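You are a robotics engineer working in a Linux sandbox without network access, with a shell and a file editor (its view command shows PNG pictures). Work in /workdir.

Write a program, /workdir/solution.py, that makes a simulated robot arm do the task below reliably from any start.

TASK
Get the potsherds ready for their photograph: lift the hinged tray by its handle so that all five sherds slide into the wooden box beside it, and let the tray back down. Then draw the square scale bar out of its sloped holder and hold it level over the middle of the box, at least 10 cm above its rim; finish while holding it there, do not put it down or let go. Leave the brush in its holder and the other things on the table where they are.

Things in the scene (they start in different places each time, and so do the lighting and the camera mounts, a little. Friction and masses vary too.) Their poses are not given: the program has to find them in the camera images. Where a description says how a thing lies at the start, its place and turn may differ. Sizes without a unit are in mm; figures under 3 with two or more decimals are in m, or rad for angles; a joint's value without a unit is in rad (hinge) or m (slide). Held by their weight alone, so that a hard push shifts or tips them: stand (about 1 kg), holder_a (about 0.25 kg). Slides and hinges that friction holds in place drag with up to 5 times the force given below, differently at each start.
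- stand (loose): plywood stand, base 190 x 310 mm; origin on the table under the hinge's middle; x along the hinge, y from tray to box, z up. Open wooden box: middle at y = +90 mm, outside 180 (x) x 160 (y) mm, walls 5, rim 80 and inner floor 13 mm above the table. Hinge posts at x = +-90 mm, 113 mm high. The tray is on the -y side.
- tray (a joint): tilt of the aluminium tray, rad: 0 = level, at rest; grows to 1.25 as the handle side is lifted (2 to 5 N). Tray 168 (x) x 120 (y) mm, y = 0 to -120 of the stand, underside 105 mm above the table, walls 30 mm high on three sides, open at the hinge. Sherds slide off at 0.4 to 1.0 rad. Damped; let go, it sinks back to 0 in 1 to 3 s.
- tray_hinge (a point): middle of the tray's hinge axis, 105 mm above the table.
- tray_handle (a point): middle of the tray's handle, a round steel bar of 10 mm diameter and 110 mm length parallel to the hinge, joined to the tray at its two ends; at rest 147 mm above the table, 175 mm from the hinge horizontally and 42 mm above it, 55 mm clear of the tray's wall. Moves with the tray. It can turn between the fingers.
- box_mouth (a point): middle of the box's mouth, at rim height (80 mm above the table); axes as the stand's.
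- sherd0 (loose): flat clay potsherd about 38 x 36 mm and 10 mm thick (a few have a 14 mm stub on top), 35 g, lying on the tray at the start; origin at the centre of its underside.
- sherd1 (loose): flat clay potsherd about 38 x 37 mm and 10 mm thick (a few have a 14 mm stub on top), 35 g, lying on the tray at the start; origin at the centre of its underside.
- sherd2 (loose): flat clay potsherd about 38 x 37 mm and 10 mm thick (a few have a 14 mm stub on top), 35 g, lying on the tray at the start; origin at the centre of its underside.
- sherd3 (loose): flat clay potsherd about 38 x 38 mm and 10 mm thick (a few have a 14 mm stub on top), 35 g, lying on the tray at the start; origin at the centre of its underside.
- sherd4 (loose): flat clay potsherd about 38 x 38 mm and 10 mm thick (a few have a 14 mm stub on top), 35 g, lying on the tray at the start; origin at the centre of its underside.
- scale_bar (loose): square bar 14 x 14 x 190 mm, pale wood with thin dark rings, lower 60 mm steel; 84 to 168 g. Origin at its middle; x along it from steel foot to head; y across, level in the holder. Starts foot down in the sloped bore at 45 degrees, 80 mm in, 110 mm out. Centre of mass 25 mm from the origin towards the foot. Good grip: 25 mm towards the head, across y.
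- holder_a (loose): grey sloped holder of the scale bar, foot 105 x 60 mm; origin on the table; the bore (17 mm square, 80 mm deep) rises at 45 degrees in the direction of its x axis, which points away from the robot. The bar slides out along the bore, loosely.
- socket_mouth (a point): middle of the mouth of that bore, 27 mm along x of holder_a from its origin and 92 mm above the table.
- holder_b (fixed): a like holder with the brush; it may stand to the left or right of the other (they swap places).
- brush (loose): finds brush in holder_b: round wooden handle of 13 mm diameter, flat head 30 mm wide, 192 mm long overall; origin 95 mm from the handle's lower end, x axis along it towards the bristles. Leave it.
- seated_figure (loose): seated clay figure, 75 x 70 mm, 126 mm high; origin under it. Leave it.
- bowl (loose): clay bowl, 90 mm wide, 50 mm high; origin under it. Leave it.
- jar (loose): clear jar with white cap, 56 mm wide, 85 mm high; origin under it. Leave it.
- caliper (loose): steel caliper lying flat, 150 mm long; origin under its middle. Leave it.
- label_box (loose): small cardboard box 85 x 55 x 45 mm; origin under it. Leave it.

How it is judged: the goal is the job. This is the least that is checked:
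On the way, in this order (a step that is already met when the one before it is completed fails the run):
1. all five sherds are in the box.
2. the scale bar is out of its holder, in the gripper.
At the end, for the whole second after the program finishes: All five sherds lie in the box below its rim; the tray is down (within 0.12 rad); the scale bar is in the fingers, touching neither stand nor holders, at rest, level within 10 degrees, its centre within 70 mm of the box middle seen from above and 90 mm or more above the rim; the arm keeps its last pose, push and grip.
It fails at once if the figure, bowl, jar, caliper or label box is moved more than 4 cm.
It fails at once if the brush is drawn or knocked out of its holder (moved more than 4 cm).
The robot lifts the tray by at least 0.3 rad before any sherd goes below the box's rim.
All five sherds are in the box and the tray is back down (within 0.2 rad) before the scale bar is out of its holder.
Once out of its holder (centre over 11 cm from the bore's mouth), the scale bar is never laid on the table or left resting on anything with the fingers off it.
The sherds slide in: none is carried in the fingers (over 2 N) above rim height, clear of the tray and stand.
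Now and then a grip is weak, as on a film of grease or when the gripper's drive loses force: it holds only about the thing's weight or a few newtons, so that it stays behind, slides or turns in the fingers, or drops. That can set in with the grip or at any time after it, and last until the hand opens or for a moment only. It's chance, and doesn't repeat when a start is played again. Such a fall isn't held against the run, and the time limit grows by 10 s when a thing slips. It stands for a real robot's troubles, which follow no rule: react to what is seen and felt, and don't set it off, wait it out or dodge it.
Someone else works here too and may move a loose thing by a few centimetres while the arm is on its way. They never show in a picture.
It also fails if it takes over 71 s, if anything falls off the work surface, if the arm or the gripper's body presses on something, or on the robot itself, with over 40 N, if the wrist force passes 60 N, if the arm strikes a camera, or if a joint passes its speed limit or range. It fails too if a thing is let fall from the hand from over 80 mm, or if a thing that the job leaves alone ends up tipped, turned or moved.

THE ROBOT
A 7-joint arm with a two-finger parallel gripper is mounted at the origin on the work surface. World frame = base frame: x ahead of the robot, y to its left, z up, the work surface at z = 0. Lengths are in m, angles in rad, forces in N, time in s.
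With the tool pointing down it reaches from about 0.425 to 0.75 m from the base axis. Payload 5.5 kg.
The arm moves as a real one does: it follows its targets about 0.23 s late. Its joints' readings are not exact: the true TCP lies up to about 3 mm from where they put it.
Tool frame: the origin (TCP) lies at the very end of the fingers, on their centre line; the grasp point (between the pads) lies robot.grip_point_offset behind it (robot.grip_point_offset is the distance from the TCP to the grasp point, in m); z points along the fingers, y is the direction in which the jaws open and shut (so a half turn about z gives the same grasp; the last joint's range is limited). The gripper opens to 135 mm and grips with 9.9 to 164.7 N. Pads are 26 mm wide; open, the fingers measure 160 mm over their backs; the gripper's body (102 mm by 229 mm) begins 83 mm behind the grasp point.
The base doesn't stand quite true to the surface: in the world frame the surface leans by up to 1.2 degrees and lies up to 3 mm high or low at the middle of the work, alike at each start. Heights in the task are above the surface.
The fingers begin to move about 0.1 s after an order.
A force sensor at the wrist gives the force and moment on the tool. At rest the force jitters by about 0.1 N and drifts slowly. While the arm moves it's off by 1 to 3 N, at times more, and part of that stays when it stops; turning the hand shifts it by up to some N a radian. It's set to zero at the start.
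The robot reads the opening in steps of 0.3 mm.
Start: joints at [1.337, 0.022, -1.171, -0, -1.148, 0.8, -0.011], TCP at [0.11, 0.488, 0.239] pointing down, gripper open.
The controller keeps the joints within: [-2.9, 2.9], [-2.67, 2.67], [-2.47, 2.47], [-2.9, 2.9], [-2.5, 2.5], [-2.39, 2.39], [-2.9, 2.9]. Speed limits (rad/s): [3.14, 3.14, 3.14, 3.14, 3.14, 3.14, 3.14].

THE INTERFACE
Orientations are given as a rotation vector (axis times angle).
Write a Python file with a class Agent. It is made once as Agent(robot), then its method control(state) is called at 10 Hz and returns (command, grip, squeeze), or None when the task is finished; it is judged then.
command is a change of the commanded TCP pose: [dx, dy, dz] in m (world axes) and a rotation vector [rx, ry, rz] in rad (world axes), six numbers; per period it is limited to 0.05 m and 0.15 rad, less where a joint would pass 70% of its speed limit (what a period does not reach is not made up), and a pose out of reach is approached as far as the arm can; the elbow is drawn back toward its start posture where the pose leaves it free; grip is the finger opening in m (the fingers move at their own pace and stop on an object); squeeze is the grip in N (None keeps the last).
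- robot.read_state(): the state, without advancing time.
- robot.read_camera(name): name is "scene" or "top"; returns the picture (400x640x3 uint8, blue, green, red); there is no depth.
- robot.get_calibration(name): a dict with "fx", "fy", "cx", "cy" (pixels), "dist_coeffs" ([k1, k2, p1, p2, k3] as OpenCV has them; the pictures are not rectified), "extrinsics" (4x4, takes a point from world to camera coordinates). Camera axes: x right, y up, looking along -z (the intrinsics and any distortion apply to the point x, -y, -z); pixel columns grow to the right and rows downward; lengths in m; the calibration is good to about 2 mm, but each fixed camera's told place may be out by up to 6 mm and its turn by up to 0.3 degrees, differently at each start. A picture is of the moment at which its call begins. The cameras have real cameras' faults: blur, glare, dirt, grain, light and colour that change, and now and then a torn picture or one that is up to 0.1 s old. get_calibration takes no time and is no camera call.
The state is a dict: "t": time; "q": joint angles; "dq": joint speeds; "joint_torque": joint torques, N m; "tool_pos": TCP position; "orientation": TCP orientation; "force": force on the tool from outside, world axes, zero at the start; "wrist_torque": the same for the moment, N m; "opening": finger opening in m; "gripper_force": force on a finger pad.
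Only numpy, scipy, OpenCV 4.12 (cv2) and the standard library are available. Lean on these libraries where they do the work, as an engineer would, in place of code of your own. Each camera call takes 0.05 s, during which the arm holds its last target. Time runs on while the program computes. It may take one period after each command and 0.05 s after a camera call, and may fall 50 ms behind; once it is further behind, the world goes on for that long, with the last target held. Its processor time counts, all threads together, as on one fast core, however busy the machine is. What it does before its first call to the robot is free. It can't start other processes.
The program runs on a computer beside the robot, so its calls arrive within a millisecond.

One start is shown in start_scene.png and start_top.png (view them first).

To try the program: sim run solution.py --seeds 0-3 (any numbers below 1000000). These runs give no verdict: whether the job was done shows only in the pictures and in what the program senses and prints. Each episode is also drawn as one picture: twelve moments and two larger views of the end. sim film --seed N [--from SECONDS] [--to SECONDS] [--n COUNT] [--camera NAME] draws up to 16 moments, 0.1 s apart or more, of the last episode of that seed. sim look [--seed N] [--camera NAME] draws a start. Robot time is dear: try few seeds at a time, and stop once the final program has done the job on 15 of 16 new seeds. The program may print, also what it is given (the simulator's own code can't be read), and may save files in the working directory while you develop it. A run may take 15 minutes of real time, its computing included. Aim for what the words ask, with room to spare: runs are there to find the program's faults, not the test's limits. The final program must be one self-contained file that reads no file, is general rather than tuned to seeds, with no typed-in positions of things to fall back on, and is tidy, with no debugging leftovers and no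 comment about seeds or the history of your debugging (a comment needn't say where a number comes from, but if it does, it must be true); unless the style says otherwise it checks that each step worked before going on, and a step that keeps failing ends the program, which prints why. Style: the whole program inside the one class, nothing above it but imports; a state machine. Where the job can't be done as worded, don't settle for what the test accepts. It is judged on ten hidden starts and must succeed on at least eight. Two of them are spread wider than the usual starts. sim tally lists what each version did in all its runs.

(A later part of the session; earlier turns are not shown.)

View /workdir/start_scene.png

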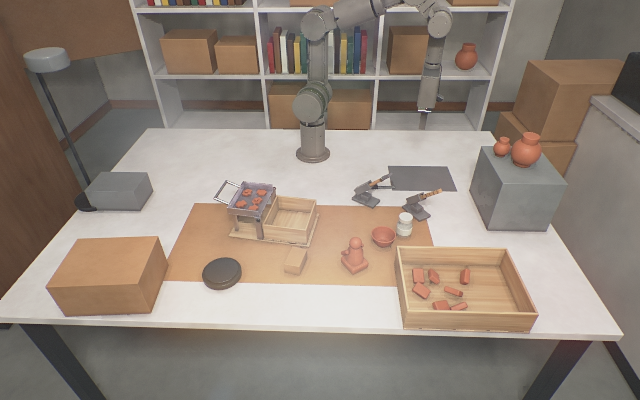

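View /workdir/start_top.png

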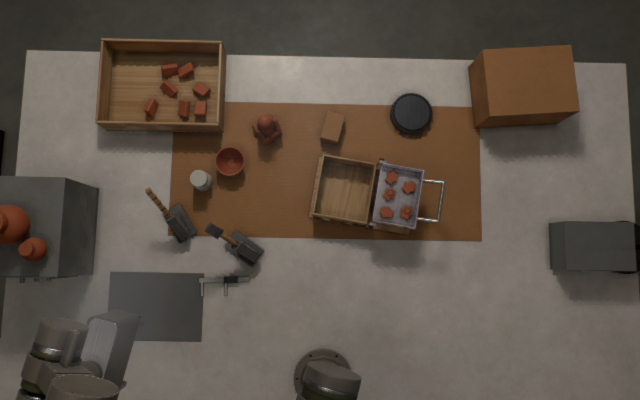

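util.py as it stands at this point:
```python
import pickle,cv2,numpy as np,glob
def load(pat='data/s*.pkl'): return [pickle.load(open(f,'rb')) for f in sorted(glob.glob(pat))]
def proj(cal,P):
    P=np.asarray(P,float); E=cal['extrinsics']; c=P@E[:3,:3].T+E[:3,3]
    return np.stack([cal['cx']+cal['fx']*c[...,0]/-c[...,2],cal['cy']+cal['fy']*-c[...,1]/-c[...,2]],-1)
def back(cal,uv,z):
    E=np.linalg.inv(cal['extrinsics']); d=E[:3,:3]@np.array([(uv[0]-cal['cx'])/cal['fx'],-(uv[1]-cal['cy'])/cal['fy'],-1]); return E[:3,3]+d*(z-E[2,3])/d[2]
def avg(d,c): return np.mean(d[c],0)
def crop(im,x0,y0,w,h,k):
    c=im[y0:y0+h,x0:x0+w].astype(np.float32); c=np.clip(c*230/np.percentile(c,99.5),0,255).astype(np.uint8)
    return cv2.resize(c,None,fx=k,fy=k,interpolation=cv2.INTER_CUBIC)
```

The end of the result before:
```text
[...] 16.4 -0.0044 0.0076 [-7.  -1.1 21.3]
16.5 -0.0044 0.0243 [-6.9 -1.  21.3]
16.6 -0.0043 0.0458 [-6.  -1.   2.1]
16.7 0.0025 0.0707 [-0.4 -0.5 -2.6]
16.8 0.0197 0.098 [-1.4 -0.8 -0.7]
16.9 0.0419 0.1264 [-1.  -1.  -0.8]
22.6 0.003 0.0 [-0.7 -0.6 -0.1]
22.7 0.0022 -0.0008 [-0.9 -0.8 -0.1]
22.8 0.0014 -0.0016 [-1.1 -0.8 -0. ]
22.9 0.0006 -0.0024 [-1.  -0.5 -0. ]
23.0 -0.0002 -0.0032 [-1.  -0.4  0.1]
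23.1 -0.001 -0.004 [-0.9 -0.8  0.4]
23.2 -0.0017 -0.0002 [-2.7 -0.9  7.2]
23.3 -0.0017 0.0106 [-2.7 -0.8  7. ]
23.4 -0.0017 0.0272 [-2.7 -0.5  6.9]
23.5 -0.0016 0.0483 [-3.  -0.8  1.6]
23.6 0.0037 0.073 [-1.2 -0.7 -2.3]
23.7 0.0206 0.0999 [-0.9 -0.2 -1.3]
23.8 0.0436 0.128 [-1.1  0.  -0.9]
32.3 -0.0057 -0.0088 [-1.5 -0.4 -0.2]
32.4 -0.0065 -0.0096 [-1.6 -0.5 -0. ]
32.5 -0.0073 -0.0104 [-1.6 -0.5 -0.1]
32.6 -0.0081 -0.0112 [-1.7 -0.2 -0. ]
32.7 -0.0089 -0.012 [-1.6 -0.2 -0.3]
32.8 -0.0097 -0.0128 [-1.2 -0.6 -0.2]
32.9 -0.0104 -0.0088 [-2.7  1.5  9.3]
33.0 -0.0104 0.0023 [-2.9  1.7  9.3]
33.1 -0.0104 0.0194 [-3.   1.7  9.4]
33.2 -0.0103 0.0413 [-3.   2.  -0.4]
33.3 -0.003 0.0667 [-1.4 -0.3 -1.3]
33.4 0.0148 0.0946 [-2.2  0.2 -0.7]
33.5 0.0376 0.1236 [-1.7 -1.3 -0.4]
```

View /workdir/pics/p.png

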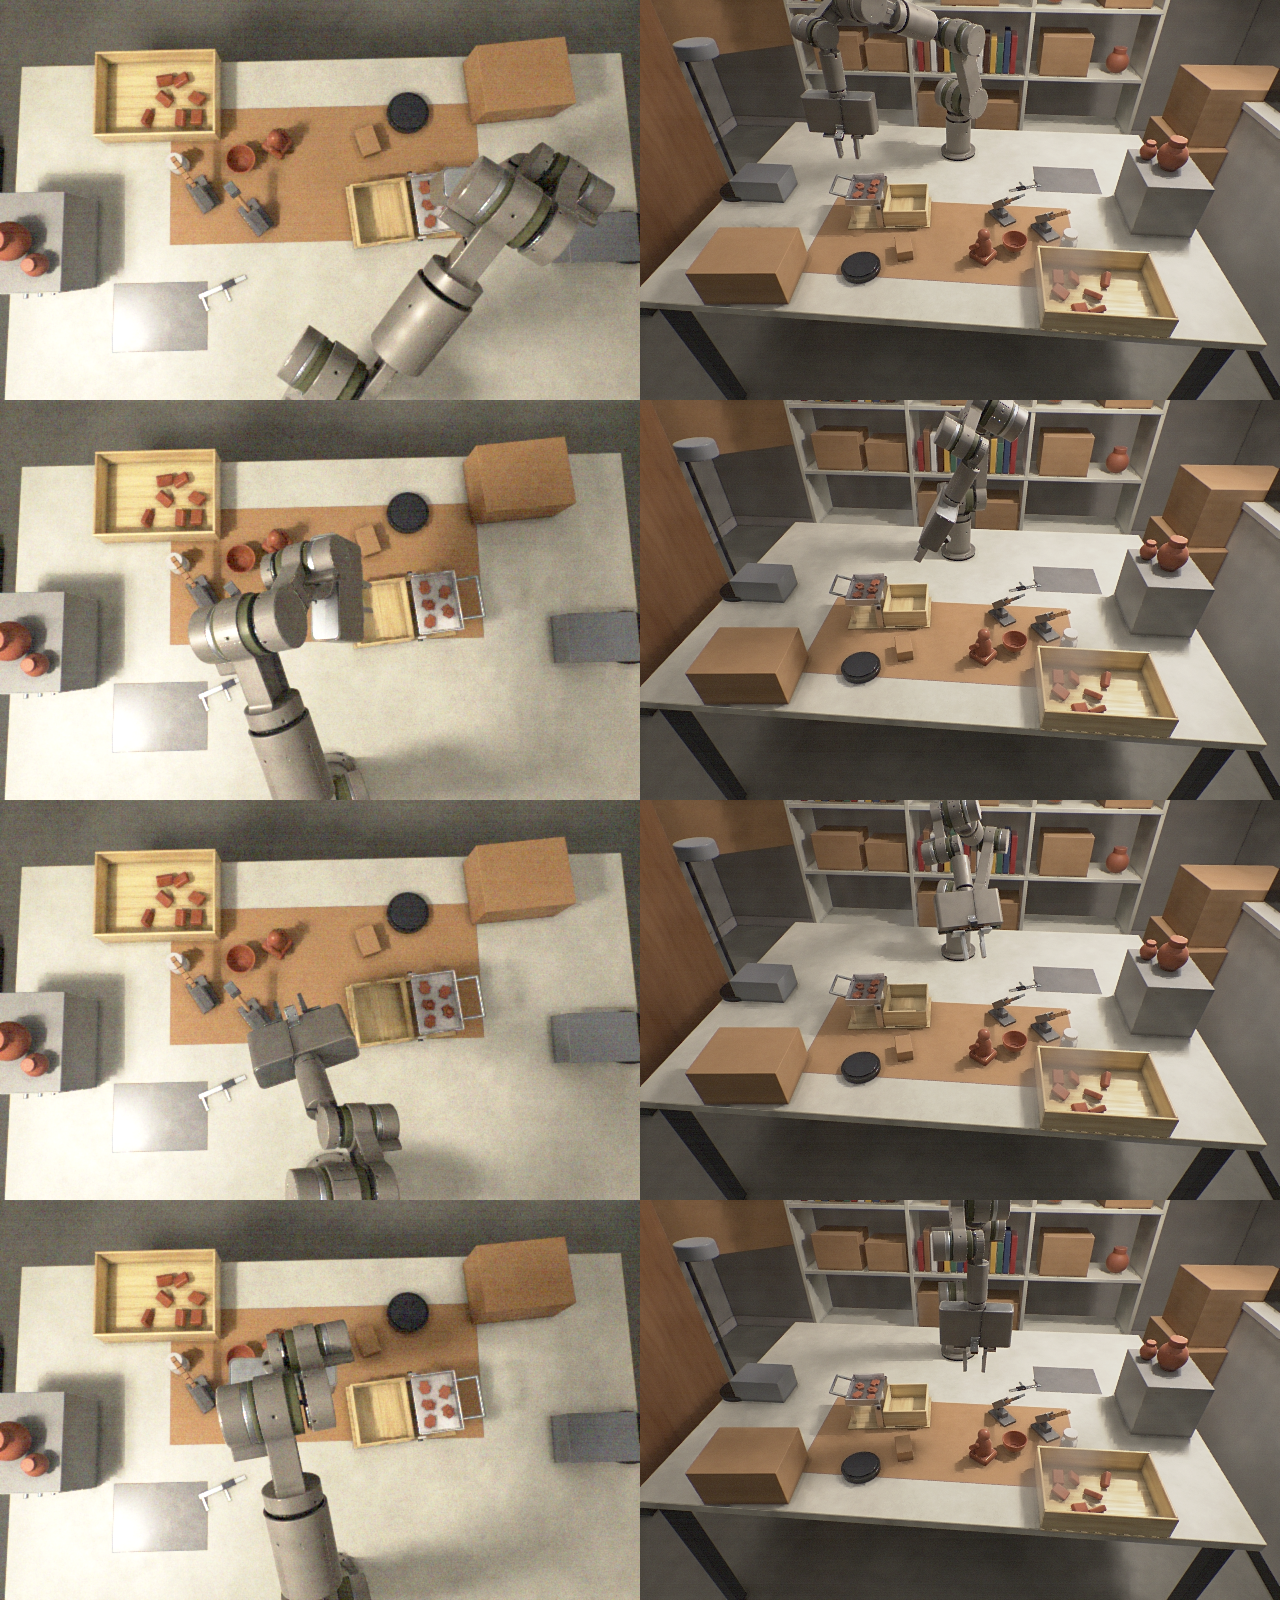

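```bash
cd /workdir; cat > vis.py <<'E'
import numpy as np, cv2, itertools
from scipy.spatial.transform import Rotation
from scipy import ndimage
class V:
    SURFACE=(-0.0118,0.0158,0.0064)
    HP=dict(fx=0.007,ft=0.008,tube=0.0125,t0=-0.084,px=0.0,pl=0.02,pw=0.011,ph=0.035,r0=0.01,rs=0.02)
    def __init__(s,cals):
        s.cal=cals; s.eye={c:np.linalg.inv(k['extrinsics'])[:3,3] for c,k in cals.items()}
        s.P={c:np.array([[k['fx'],0,-k['cx']],[0,-k['fy'],-k['cy']],[0,0,-1]])@k['extrinsics'][:3] for c,k in cals.items()}
        s.lean=Rotation.align_vectors([[-s.SURFACE[1],-s.SURFACE[2],1]],[[0,0,1]])[0].as_matrix()
    @staticmethod
    def block(lo,hi,R=np.eye(3),at=(0,0,0)):
        lo,hi=np.array(lo)/1000,np.array(hi)/1000
        return (np.array(at)+R@(lo+hi)/2,(hi-lo)/2,R)
    def model(s,blocks,step):
        pts,tan,own=[],[],[]
        for c,h,R in blocks:
            for a in range(3):
                n=int(round(2*h[a]/step))
                for u,v in itertools.product((-1,1),repeat=2):
                    for k in range(n):
                        p=np.roll([(2*k+1)/n-1,u,v],a)*h
                        pts.append(c+R@p); tan.append(R[:,a])
        return dict(p=np.array(pts),t=np.array(tan),blocks=blocks)
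    def stand(s):
        b=s.block
        bl=[b((-95,-135,0),(95,175,8)),b((-90,10,8),(90,15,80)),b((-90,165,8),(90,170,80)),b((-90,10,8),(-85,170,80)),b((85,10,8),(90,170,80)),
            b((-84,-120,105),(84,0,108)),b((-84,-120,105),(-81,0,135)),b((81,-120,105),(84,0,135)),b((-84,-120,105),(84,-117,135)),
            b((-55,-179,143),(55,-171,151))]
        for x in(-1,1):
            bl.append(b((x*90-5,-10,8),(x*90+5,10,113)))
            bl.append(b((x*55-4,0,-4),(x*55+4,58,4),Rotation.from_euler('x',-0.4).as_matrix(),(0,-0.175,0.147)))
        return s.model(bl,0.012)
    def holder(s,kind,H=None):
        H=H or s.HP; b=s.block; R=Rotation.from_euler('y',-np.pi/4).as_matrix(); m=(0.027,0,0.092); t=H['tube']*1000; k=1000
        bl=[b((H['fx']*k-52.5,-30,0),(H['fx']*k+52.5,30,H['ft']*k)),b((H['t0']*k,-t,-t),(0,t,t),R,m),b(((H['px']-H['pl'])*k,-H['pw']*k,H['ft']*k),((H['px']+H['pl'])*k,H['pw']*k,H['ph']*k))]
        if kind=='bar': bl.append(b((0,-7,-7),(110,7,7),R,m))
        if kind=='brush': bl+= [b((0,-6,-4),(62,6,4),R,m),b((62,-15,-4),(112,15,4),R,m)]
        return s.model(bl,0.006)
    def project(s,c,p):
        h=p@s.P[c][:,:3].T+s.P[c][:,3]; return h[...,:2]/h[...,2:]
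    def frame(s,pose):
        x,y,yaw=pose
        return s.lean@Rotation.from_euler('z',yaw).as_matrix(),np.array([x,y,s.SURFACE[0]+s.SURFACE[1]*x+s.SURFACE[2]*y])
    @staticmethod
    def hidden(p,eye,blocks):
        hid=np.zeros(len(p),bool)
        for c,h,R in blocks:
            o=(p-c)@R; d=(eye-p)@R+1e-9; h=h-0.0004
            a,b=(-h-o)/d,(h-o)/d
            hid|=np.maximum(np.minimum(a,b).max(1),0)<np.maximum(a,b).min(1)
        return hid
    @staticmethod
    def edges(img):
        g=cv2.GaussianBlur(np.log(img.astype(np.float32)+12),(0,0),0.6)
        gx,gy=cv2.Scharr(g,-1,1,0,scale=1/32),cv2.Scharr(g,-1,0,1,scale=1/32)
        one=np.ones((1,3),np.float32)
        xx,yy,xy=(cv2.transform(a,one) for a in(gx*gx,gy*gy,gx*gy))
        m=np.sqrt(xx+yy)+1e-6
        w=1/(m*(m+0.05+1.5*cv2.GaussianBlur(m,(0,0),3)))
        e=cv2.merge([(yy-xx)*w,-2*xy*w])
        return e-0.7*cv2.GaussianBlur(e,(0,0),3)
    def phase(s,c,p,t):
        d=s.project(c,p+0.002*t)-s.project(c,p); a=2*np.arctan2(d[:,1],d[:,0])
        return np.c_[np.cos(a),np.sin(a)].astype(np.float32),np.linalg.norm(d,axis=1)
    def sweep(s,e,m,yaws,count):
        cell=0.005; pad=48; x0,y0,nx,ny=0.25,-0.6,125,245
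        gx,gy=np.meshgrid(x0+cell*np.arange(-pad,nx+pad),y0+cell*np.arange(-pad,ny+pad),indexing='ij')
        keep=~s.hidden(m['p'],np.array([0,0,1.5]),m['blocks'])&(abs(m['t'][:,2])<0.9)
        p,t=m['p'][keep][::2],m['t'][keep][::2]
        soft=cv2.GaussianBlur(e,(0,0),1.2)
        level=np.round(p[:,2]/0.02).astype(int); maps={}
        for l in set(level):
            uv=s.project('top',np.dstack([gx,gy,s.SURFACE[0]+s.SURFACE[1]*gx+s.SURFACE[2]*gy+l*0.02])).astype(np.float32)
            maps[l]=cv2.split(cv2.remap(soft,uv,None,cv2.INTER_LINEAR))
        sc=np.zeros((len(yaws),nx,ny),np.float32)
        for k,yaw in enumerate(yaws):
            R,o=s.frame((0.5,0,yaw)); q=p@R.T; ph,_=s.phase('top',q+o,t@R.T)
            for (i,j),l,(a,b) in zip(np.round(q[:,:2]/cell).astype(int)+pad,level,ph):
                sc[k]+=a*maps[l][0][i:i+nx,j:j+ny]+b*maps[l][1][i:i+nx,j:j+ny]
        best=sc.max(0); pk=np.argwhere(best==ndimage.maximum_filter(best,5)); pk=pk[np.argsort(-best[tuple(pk.T)])[:count]]
        return [np.array([x0+cell*i,y0+cell*j,yaws[sc[:,i,j].argmax()]]) for i,j in pk]
    def fit(s,c,e,m,pose,reach,turn):
        R,o=s.frame(pose); p=m['p']@R.T+o
        keep=~s.hidden(m['p'],(s.eye[c]-o)@R,m['blocks'])
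        p=p[keep]; ph,w=s.phase(c,p,m['t'][keep]@R.T); ph*=(w/w.sum())[:,None]
        uv=s.project(c,p); spin=np.cross([0,0,1],p-o)
        J=np.stack([(s.project(c,p+1e-4*d)-uv)/1e-4 for d in(np.array([1,0,0]),np.array([0,1,0]),spin)]).reshape(3,-1).astype(np.float32)
        uv=uv.astype(np.float32)
        size=np.linalg.norm(spin,axis=1).mean()
        d=np.zeros(3); step=np.array([1,1,1/size])*0.003; n=np.ceil(np.array([reach,reach,turn])/step)
        for _ in range(4):
            grid=d+step*np.stack(np.meshgrid(*[np.arange(-k,k+1) for k in n]),-1).reshape(-1,3)
            at=(grid.astype(np.float32)@J).reshape(len(grid),-1,2)+uv
            sc=cv2.remap(e,at,None,cv2.INTER_LINEAR).reshape(len(grid),-1)@ph.ravel()
            d=grid[sc.argmax()]; step=step/2; n=(2,2,2)
        return pose+d,float(sc.max())
    def draw(s,c,im,m,pose,k,x0,y0,col=(0,255,0)):
        R,o=s.frame(pose); keep=~s.hidden(m['p'],(s.eye[c]-o)@R,m['blocks'])
        for u in s.project(c,m['p'][keep]@R.T+o): cv2.circle(im,tuple(np.round((u-[x0,y0]+.5)*k-.5).astype(int).tolist()),1,col,-1)
E
cat > t1.py <<'E'
from util import *; from vis import V; import time
np.set_printoptions(precision=3,suppress=True,linewidth=160)
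D=load(); res=[]
for i,d in enumerate(D):
    v=V({c:d[c+'_cal'] for c in('top','scene')}); t=time.process_time()
    E={c:v.edges(np.median(d[c],0)) for c in('top','scene')}; r={}
    for name,m,yaws,n in(('stand',v.stand(),np.radians(np.arange(-60,61,4)),4),('holder',v.holder(''),np.radians(np.arange(-45,106,7.5)),10)):
        out=[]
        for p in v.sweep(E['top'],m,yaws,n):
            a,sa=v.fit('top',E['top'],m,p,0.006,0.08); b,sb=v.fit('scene',E['scene'],m,a,0.021,0.03); out.append((sa+sb,sa,sb,a,b))
        out.sort(key=lambda o:-o[0]); r[name]=out
        for o in out[:2 if name=='stand' else 4]: print(i,name,'%.3f %.3f'%o[1:3],o[3],o[4]-o[3])
    print(time.process_time()-t); res.append(r)
pickle.dump(res,open('data/res.pkl','wb'))
E
OMP_NUM_THREADS=1 OPENBLAS_NUM_THREADS=1 python3 t1.py
```

```text
0 stand 0.190 0.158 [ 0.622 -0.176 -0.206] [-0.016 -0.002  0.   ]
0 stand 0.076 0.061 [ 0.823  0.51  -0.078] [-0.001  0.008  0.052]
0 holder 0.213 0.200 [0.48  0.47  0.599] [-0.024  0.003 -0.022]
0 holder 0.156 0.133 [0.553 0.184 0.194] [-0.02  -0.    -0.056]
0 holder 0.115 0.138 [ 0.849 -0.052  0.229] [-0.026  0.002 -0.011]
0 holder 0.166 0.068 [ 0.604 -0.353 -0.185] [ 0.001  0.02  -0.213]
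0.316687093
1 stand 0.174 0.208 [ 0.53  -0.021  0.176] [ 0.014 -0.008 -0.012]
1 stand 0.075 0.140 [ 0.578 -0.01   0.206] [-0.026 -0.017 -0.057]
1 holder 0.214 0.254 [ 0.437  0.233 -0.12 ] [ 0.01 -0.01  0.  ]
1 holder 0.213 0.227 [0.327 0.369 0.676] [ 0.011 -0.011  0.   ]
1 holder 0.156 0.137 [0.76  0.104 0.041] [ 0.017 -0.008  0.011]
1 holder 0.166 0.081 [ 0.566 -0.186  0.208] [-0.001  0.    -0.033]
0.315882499
2 stand 0.180 0.210 [ 0.485 -0.112 -0.16 ] [-0.002  0.004  0.   ]
2 stand 0.097 0.081 [ 0.473 -0.176 -0.177] [0.001 0.    0.035]
2 holder 0.173 0.205 [0.461 0.194 0.855] [-0.007  0.002 -0.044]
2 holder 0.173 0.190 [0.521 0.41  0.481] [-0.01   0.002  0.011]
2 holder 0.154 0.152 [0.777 0.291 0.021] [-0.003  0.006 -0.011]
2 holder 0.150 0.117 [ 0.779 -0.1    0.011] [-0.022  0.002  0.011]
0.3177333159999999
3 stand 0.198 0.209 [ 0.494 -0.037  0.033] [0.003 0.002 0.006]
3 stand 0.079 0.102 [ 0.445 -0.041  0.082] [ 0.014  0.003 -0.034]
3 holder 0.211 0.202 [0.46  0.256 0.988] [ 0.    -0.001  0.011]
3 holder 0.195 0.173 [0.374 0.377 0.371] [0.005 0.001 0.   ]
3 holder 0.156 0.152 [ 0.767  0.304 -0.053] [0.009 0.002 0.055]
3 holder 0.175 0.099 [ 0.501 -0.206  0.   ] [-0.024  0.014 -0.045]
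0.30768695599999996
4 stand 0.207 0.192 [ 0.601 -0.102 -0.182] [-0.003 -0.002  0.   ]
4 stand 0.070 0.108 [ 0.633 -0.107 -0.17 ] [-0.026  0.006 -0.015]
4 holder 0.182 0.249 [0.425 0.409 0.283] [-0.01  -0.001 -0.011]
4 holder 0.215 0.187 [0.428 0.081 0.343] [-0.007 -0.002  0.067]
4 holder 0.184 0.110 [ 0.577 -0.133 -0.152] [ 0.003 -0.015  0.034]
4 holder 0.120 0.111 [ 0.799 -0.066  1.471] [-0.006 -0.002  0.165]
0.3174358930000001
5 stand 0.179 0.205 [ 0.594 -0.185 -0.09 ] [ 0.    -0.006 -0.006]
5 stand 0.091 0.062 [ 0.821  0.509 -0.041] [0.01  0.003 0.02 ]
5 holder 0.222 0.193 [0.514 0.165 0.583] [-0.004 -0.003  0.   ]
5 holder 0.186 0.192 [0.485 0.437 0.654] [-0.006 -0.003  0.011]
5 holder 0.158 0.127 [ 0.566 -0.227 -0.088] [-0.022 -0.011  0.011]
5 holder 0.140 0.119 [ 0.785 -0.019  0.272] [-0.009  0.003 -0.066]
0.32433956099999994
6 stand 0.213 0.194 [ 0.62  -0.045 -0.057] [0.005 0.001 0.006]
6 stand 0.074 0.064 [ 0.816  0.507 -0.035] [ 0.017 -0.011  0.04 ]
6 holder 0.209 0.180 [0.383 0.367 0.078] [0.005 0.    0.011]
6 holder 0.163 0.097 [ 0.599 -0.077 -0.042] [-0.023  0.002 -0.157]
6 holder 0.153 0.105 [ 0.67  -0.081 -0.063] [-0.016 -0.003  0.17 ]
6 holder 0.146 0.107 [ 0.65  -0.081  0.   ] [ 0.003 -0.003  0.124]
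0.30698587499999963
7 stand 0.199 0.170 [ 0.602 -0.068 -0.106] [-0.01   0.003  0.003]
7 stand 0.087 0.169 [ 0.623 -0.07  -0.051] [-0.026  0.006 -0.07 ]
7 holder 0.181 0.196 [0.506 0.203 0.23 ] [-0.008  0.002 -0.011]
7 holder 0.196 0.164 [0.524 0.457 0.633] [-0.009  0.005  0.   ]
7 holder 0.147 0.092 [ 0.581  0.088 -0.121] [-0.013  0.003  0.022]
7 holder 0.156 0.049 [ 0.599 -0.239 -0.078] [0.026 0.008 0.045]
0.30469744200000015
8 stand 0.182 0.205 [ 0.526 -0.098  0.105] [ 0.009  0.005 -0.012]
8 stand 0.080 0.175 [ 0.566 -0.093  0.067] [-0.026  0.001  0.015]
8 holder 0.220 0.212 [0.473 0.276 0.46 ] [ 0.01   0.001 -0.011]
8 holder 0.213 0.109 [ 0.731 -0.075  0.031] [-0.018 -0.02   0.068]
8 holder 0.204 0.072 [0.44  0.007 1.601] [ 0.    -0.005  0.185]
8 holder 0.129 0.114 [0.77  0.286 0.021] [0.014 0.003 0.   ]
0.3057909449999996
9 stand 0.171 0.193 [ 0.507 -0.249  0.108] [-0.003  0.003 -0.006]
9 stand 0.082 0.059 [ 0.83   0.518 -0.044] [-0.003 -0.003  0.032]
9 holder 0.199 0.200 [0.489 0.21  0.654] [-0.01   0.     0.022]
9 holder 0.211 0.186 [0.563 0.37  0.577] [-0.013  0.002 -0.022]
9 holder 0.139 0.123 [ 0.717 -0.135  0.304] [-0.022  0.004 -0.011]
9 holder 0.115 0.100 [ 0.533 -0.115  0.141] [0.    0.01  0.022]
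0.3173371249999999
10 stand 0.209 0.155 [ 0.541 -0.136 -0.155] [0.006 0.008 0.006]
10 stand 0.075 0.093 [ 0.585 -0.143 -0.17 ] [-0.026  0.013  0.047]
10 holder 0.209 0.198 [0.475 0.22  0.45 ] [0.002 0.004 0.011]
10 holder 0.215 0.178 [0.382 0.316 0.184] [0.003 0.004 0.   ]
10 holder 0.167 0.081 [ 0.504 -0.171 -0.11 ] [ 0.014 -0.009  0.011]
10 holder 0.175 0.049 [ 0.522 -0.309 -0.142] [ 0.022  0.019 -0.045]
0.3153345230000002
11 stand 0.174 0.208 [ 0.49  -0.036 -0.194] [ 0.002 -0.006 -0.003]
11 stand 0.084 0.101 [ 0.529 -0.045 -0.216] [-0.026  0.003  0.035]
11 holder 0.208 0.245 [0.37  0.25  0.262] [ 0.002 -0.005 -0.011]
11 holder 0.170 0.102 [ 0.526 -0.078 -0.162] [-0.016 -0.017  0.247]
11 holder 0.136 0.107 [0.26  0.573 1.56 ] [ 0.006 -0.007  0.022]
11 holder 0.145 0.090 [0.436 0.083 1.388] [-0.014 -0.024  0.066]
0.3168965669999997
```

```bash
cd /workdir; cat > t2.py <<'E'
from util import *; from vis import V
D=load(); res=pickle.load(open('data/res.pkl','rb'))
rows=[]
for name,items,w,k in(('holder',[(3,0),(7,0),(1,0),(10,1)],56,8),('stand',[(3,0),(7,0)],128,7)):
  for c in('top','scene'):
    row=[]
    for i,j in items:
        d=D[i]; v=V({c:d[c+'_cal'] for c in('top','scene')}); pose=res[i][name][j][3 if c=='top' else 4]
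        m=v.stand() if name=='stand' else v.holder('bar' if i in(3,7) else 'brush')
        R,o=v.frame(pose); u=v.project(c,o+R@[0.025*(name=='holder'),0,0.07]); h=w if name=='holder' else 80; x0,y0=int(u[0]-w/2),int(u[1]-h/2)
        im=crop(avg(d,c),x0,y0,w,h,k); v.draw(c,im,m,pose,k,x0,y0); row.append(im)
    rows.append(np.hstack(row))
cv2.imwrite('pics/o.png',np.vstack(rows))
E
python3 t2.py
```

View /workdir/pics/o.png

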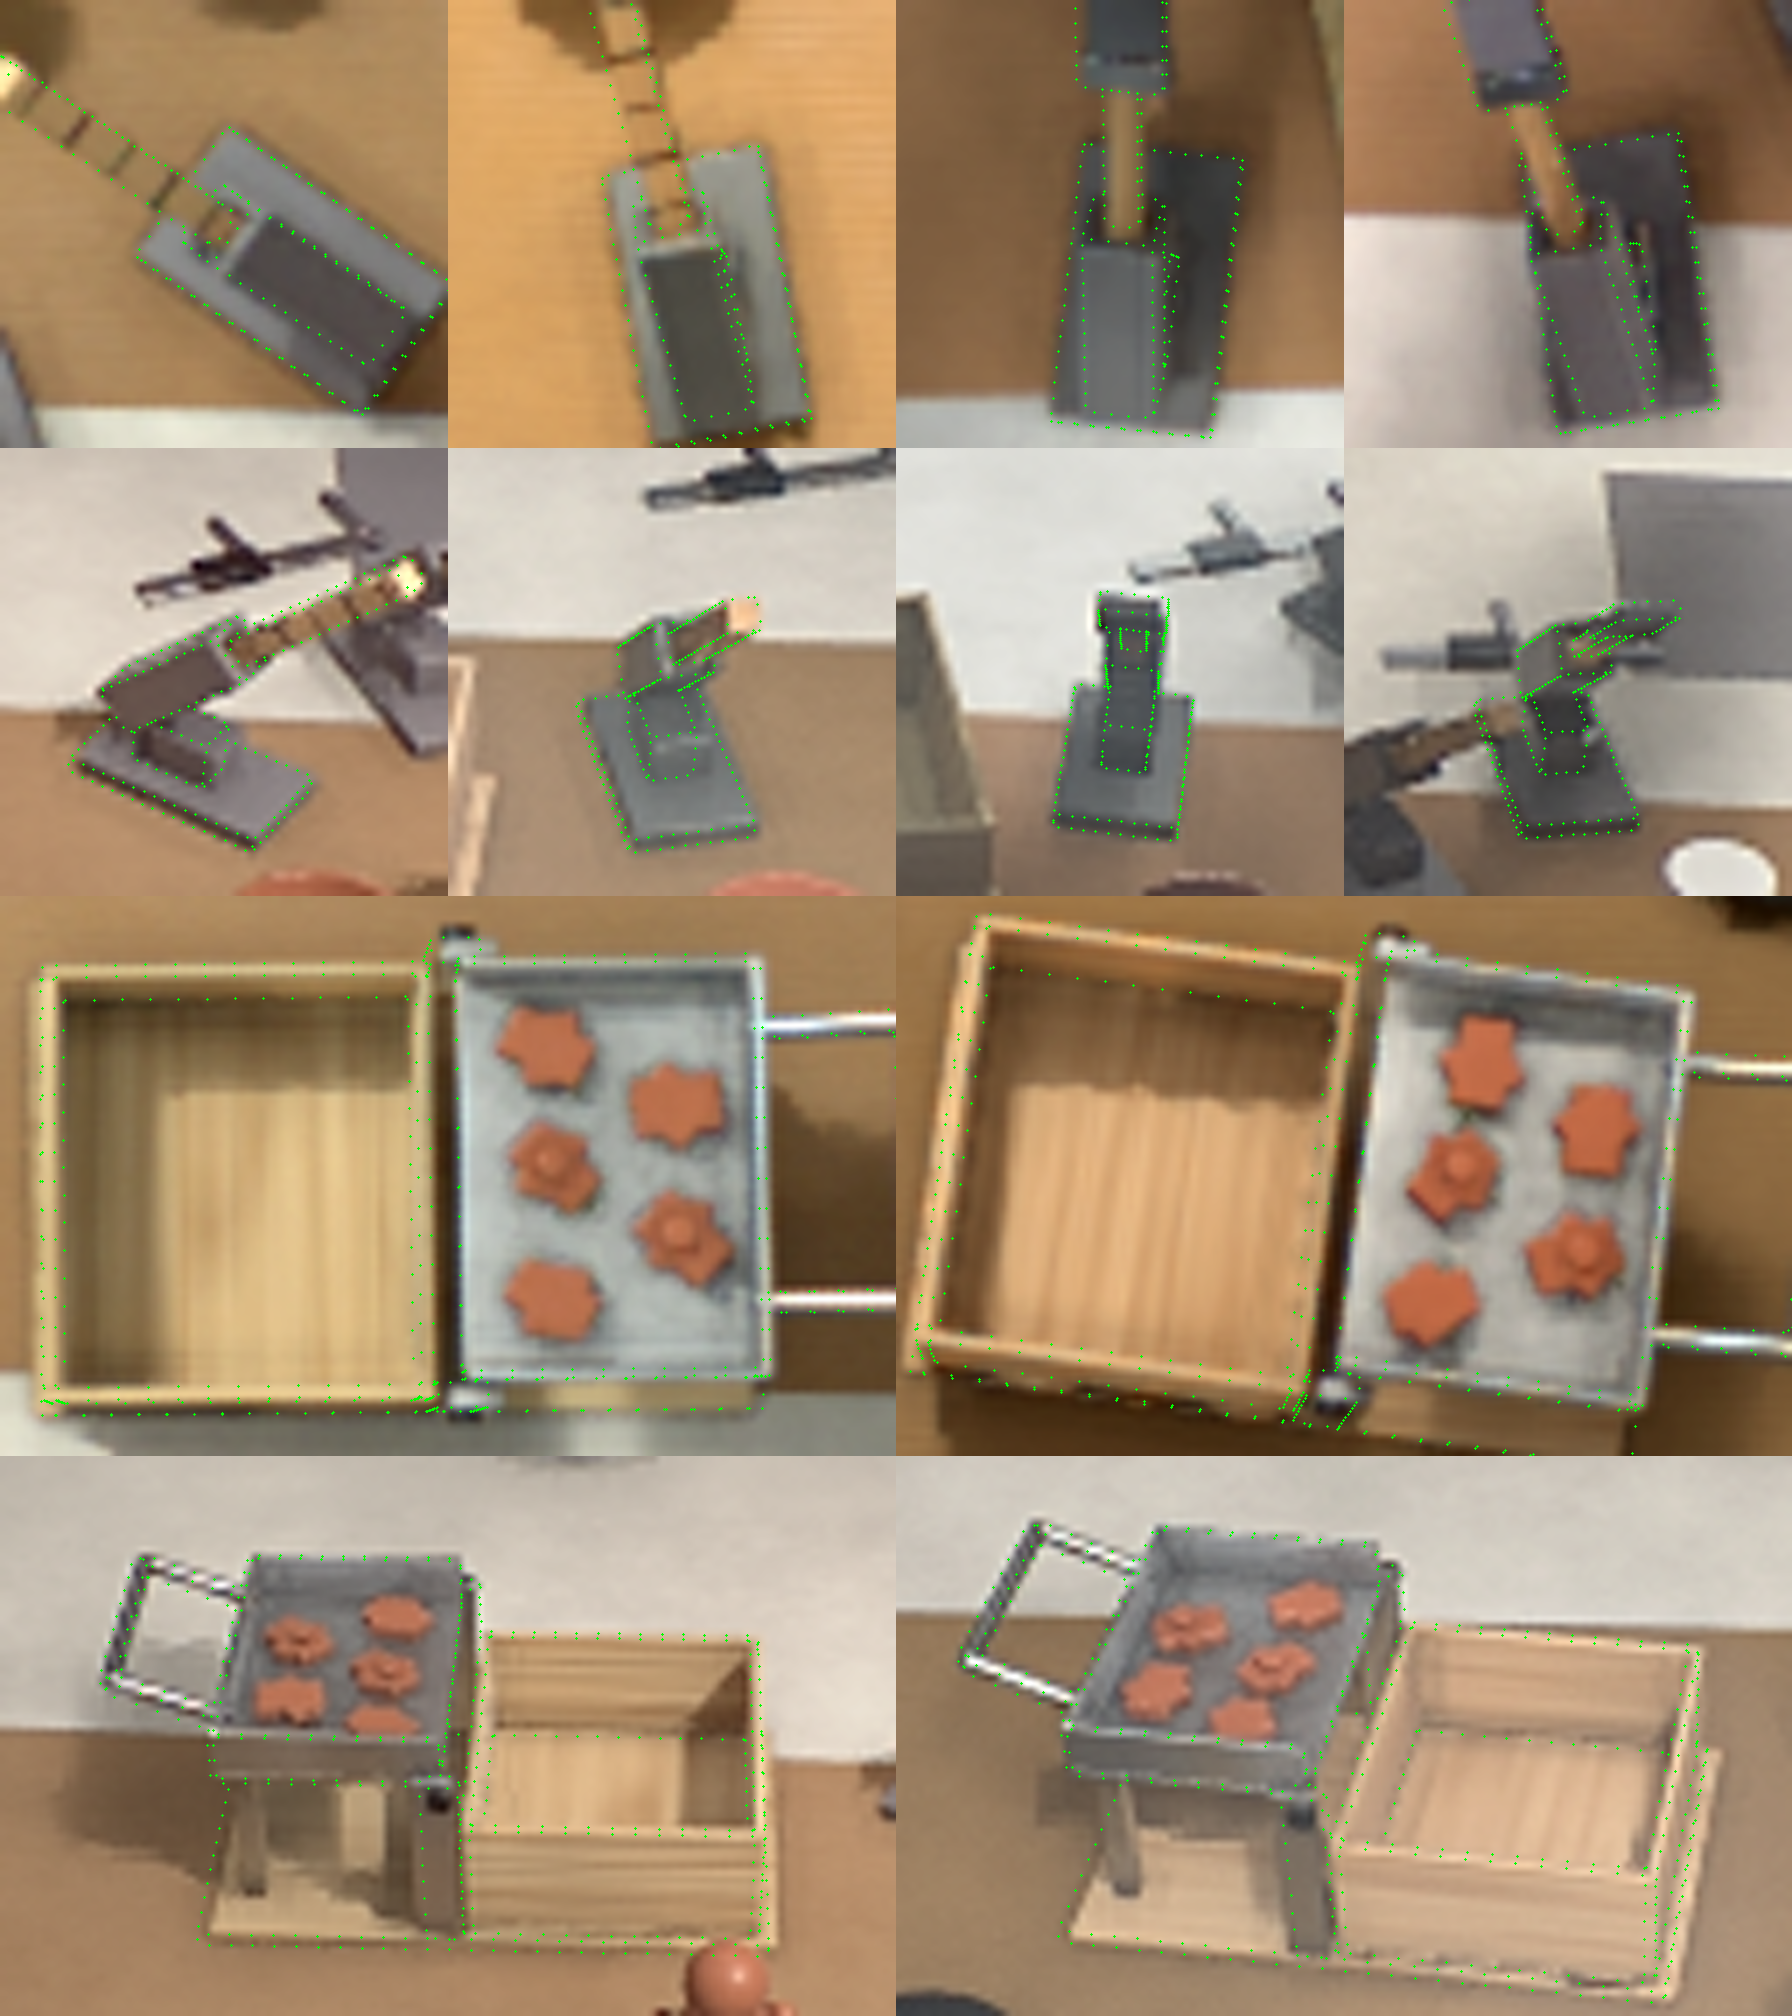

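```bash
cd /workdir; cat > t3.py <<'E'
from util import *; from vis import V
np.set_printoptions(precision=3,suppress=True,linewidth=160)
D=load(); res=pickle.load(open('data/res.pkl','rb'))
items=[(0,0,'bar'),(0,1,'brush'),(1,0,'brush'),(1,1,'bar'),(2,0,'brush'),(2,1,'bar'),(3,0,'bar'),(3,1,'brush'),(4,0,'bar'),(4,1,'brush'),(5,0,'bar'),(5,1,'brush'),(7,0,'bar'),(7,1,'brush'),(9,0,'brush'),(9,1,'bar'),(10,0,'bar'),(10,1,'brush'),(11,0,'bar')]
Vs=[V({c:d[c+'_cal'] for c in('top','scene')}) for d in D]; Es=[{c:V.edges(np.median(d[c],0)) for c in('top','scene')} for d in D]
def tot(H):
    M={k:Vs[0].holder(k,H) for k in('bar','brush')}
    return np.mean([Vs[i].fit(c,Es[i][c],M[k],res[i]['holder'][j][3+n],0.003,0.03)[1] for i,j,k in items for n,c in enumerate(('top','scene'))])
H=dict(V.HP)
for it in range(2):
  for k in('fx','ft','tube','t0','px','pl','pw','ph'):
    c=[H[k]+d for d in np.array([-4,-2,-1,0,1,2,4])*0.001*(2 if k in('px','pl','ph','t0') else 0.7)]; s=[tot({**H,k:x}) for x in c]; H[k]=c[int(np.argmax(s))]; print(k,round(H[k],4),np.array(s))
M=Vs[0].holder('bar',H); prof=[]; ss=np.arange(0,0.115,0.002)
for i,j,k in items:
    if k!='bar': continue
    v=Vs[i]; p,_=v.fit('top',Es[i]['top'],M,res[i]['holder'][j][3],0.003,0.03); R,o=v.frame(p)
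    P=np.array([0.027,0,0.092])+ss[:,None]*[.7071,0,.7071]+0.007*np.array([-.7071,0,.7071])
    prof.append(np.log(cv2.remap(avg(D[i],'top').mean(2).astype(np.float32),v.project('top',P@R.T+o)[None].astype(np.float32),None,1)[0]))
prof=np.mean(prof,0); print([(int(a*1000+.5),round(float(b),2)) for a,b in zip(ss,prof-prof.mean())])
rows=[]
for c in('top','scene'):
    row=[]
    for i in (1,3,5,7):
        v=Vs[i]; u=v.project(c,np.array([0,0,0.0])); x0,y0=int(u[0]-37),min(int(u[1]-40),340); im=crop(avg(D[i],c),x0,y0,75,60,6)
        a=np.linspace(0,6.28,40)
        for p in v.project(c,np.c_[0.08*np.cos(a),0.08*np.sin(a),0*a]): cv2.circle(im,tuple(((p-[x0,y0]+.5)*6).astype(int).tolist()),1,(0,255,0),-1)
        row.append(im)
    rows.append(np.hstack(row))
cv2.imwrite('pics/o.png',np.vstack(rows))
E
OMP_NUM_THREADS=1 OPENBLAS_NUM_THREADS=1 python3 t3.py
```

View /workdir/pics/o.png

```text
fx 0.0098 [0.193 0.198 0.2   0.202 0.203 0.204 0.205]
ft 0.0108 [0.202 0.203 0.203 0.205 0.205 0.205 0.205]
tube 0.0139 [0.183 0.195 0.202 0.205 0.208 0.209 0.205]
t0 -0.084 [0.203 0.207 0.209 0.209 0.209 0.208 0.205]
px 0.004 [0.207 0.207 0.209 0.209 0.21  0.211 0.211]
pl 0.024 [0.207 0.209 0.21  0.211 0.212 0.212 0.209]
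pw 0.0124 [0.207 0.209 0.21  0.212 0.213 0.214 0.213]
ph 0.035 [0.21  0.214 0.213 0.214 0.213 0.211 0.21 ]
fx 0.0098 [0.21  0.213 0.213 0.214 0.213 0.212 0.209]
ft 0.0122 [0.211 0.212 0.213 0.214 0.214 0.214 0.214]
tube 0.0139 [0.2   0.21  0.213 0.214 0.213 0.21  0.199]
t0 -0.082 [0.208 0.212 0.214 0.214 0.215 0.214 0.211]
px 0.004 [0.21  0.212 0.214 0.215 0.213 0.211 0.206]
pl 0.024 [0.21  0.213 0.214 0.215 0.213 0.211 0.206]
pw 0.0131 [0.209 0.212 0.214 0.215 0.215 0.214 0.212]
ph 0.033 [0.211 0.215 0.215 0.215 0.214 0.213 0.211]
[(0, -0.17), (2, -0.12), (4, -0.07), (6, -0.03), (8, -0.02), (10, -0.07), (12, -0.17), (14, -0.17), (16, -0.06), (18, 0.01), (20, 0.05), (22, 0.07), (24, 0.08), (26, 0.08), (28, 0.08), (30, 0.05), (32, -0.04), (34, -0.2), (36, -0.24), (38, -0.06), (40, 0.06), (42, 0.08), (44, 0.09), (46, 0.08), (48, 0.08), (50, 0.07), (52, 0.06), (54, -0.0), (56, -0.11), (58, -0.12), (60, -0.01), (62, 0.05), (64, 0.07), (66, 0.07), (68, 0.07), (70, 0.08), (72, 0.07), (74, 0.04), (76, -0.07), (78, -0.22), (80, -0.23), (82, -0.07), (84, 0.04), (86, 0.07), (88, 0.07), (90, 0.07), (92, 0.07), (94, 0.07), (96, 0.05), (98, -0.0), (100, -0.11), (102, -0.13), (104, -0.01), (106, 0.06), (108, 0.11), (110, 0.16), (112, 0.17), (114, 0.17)]
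```

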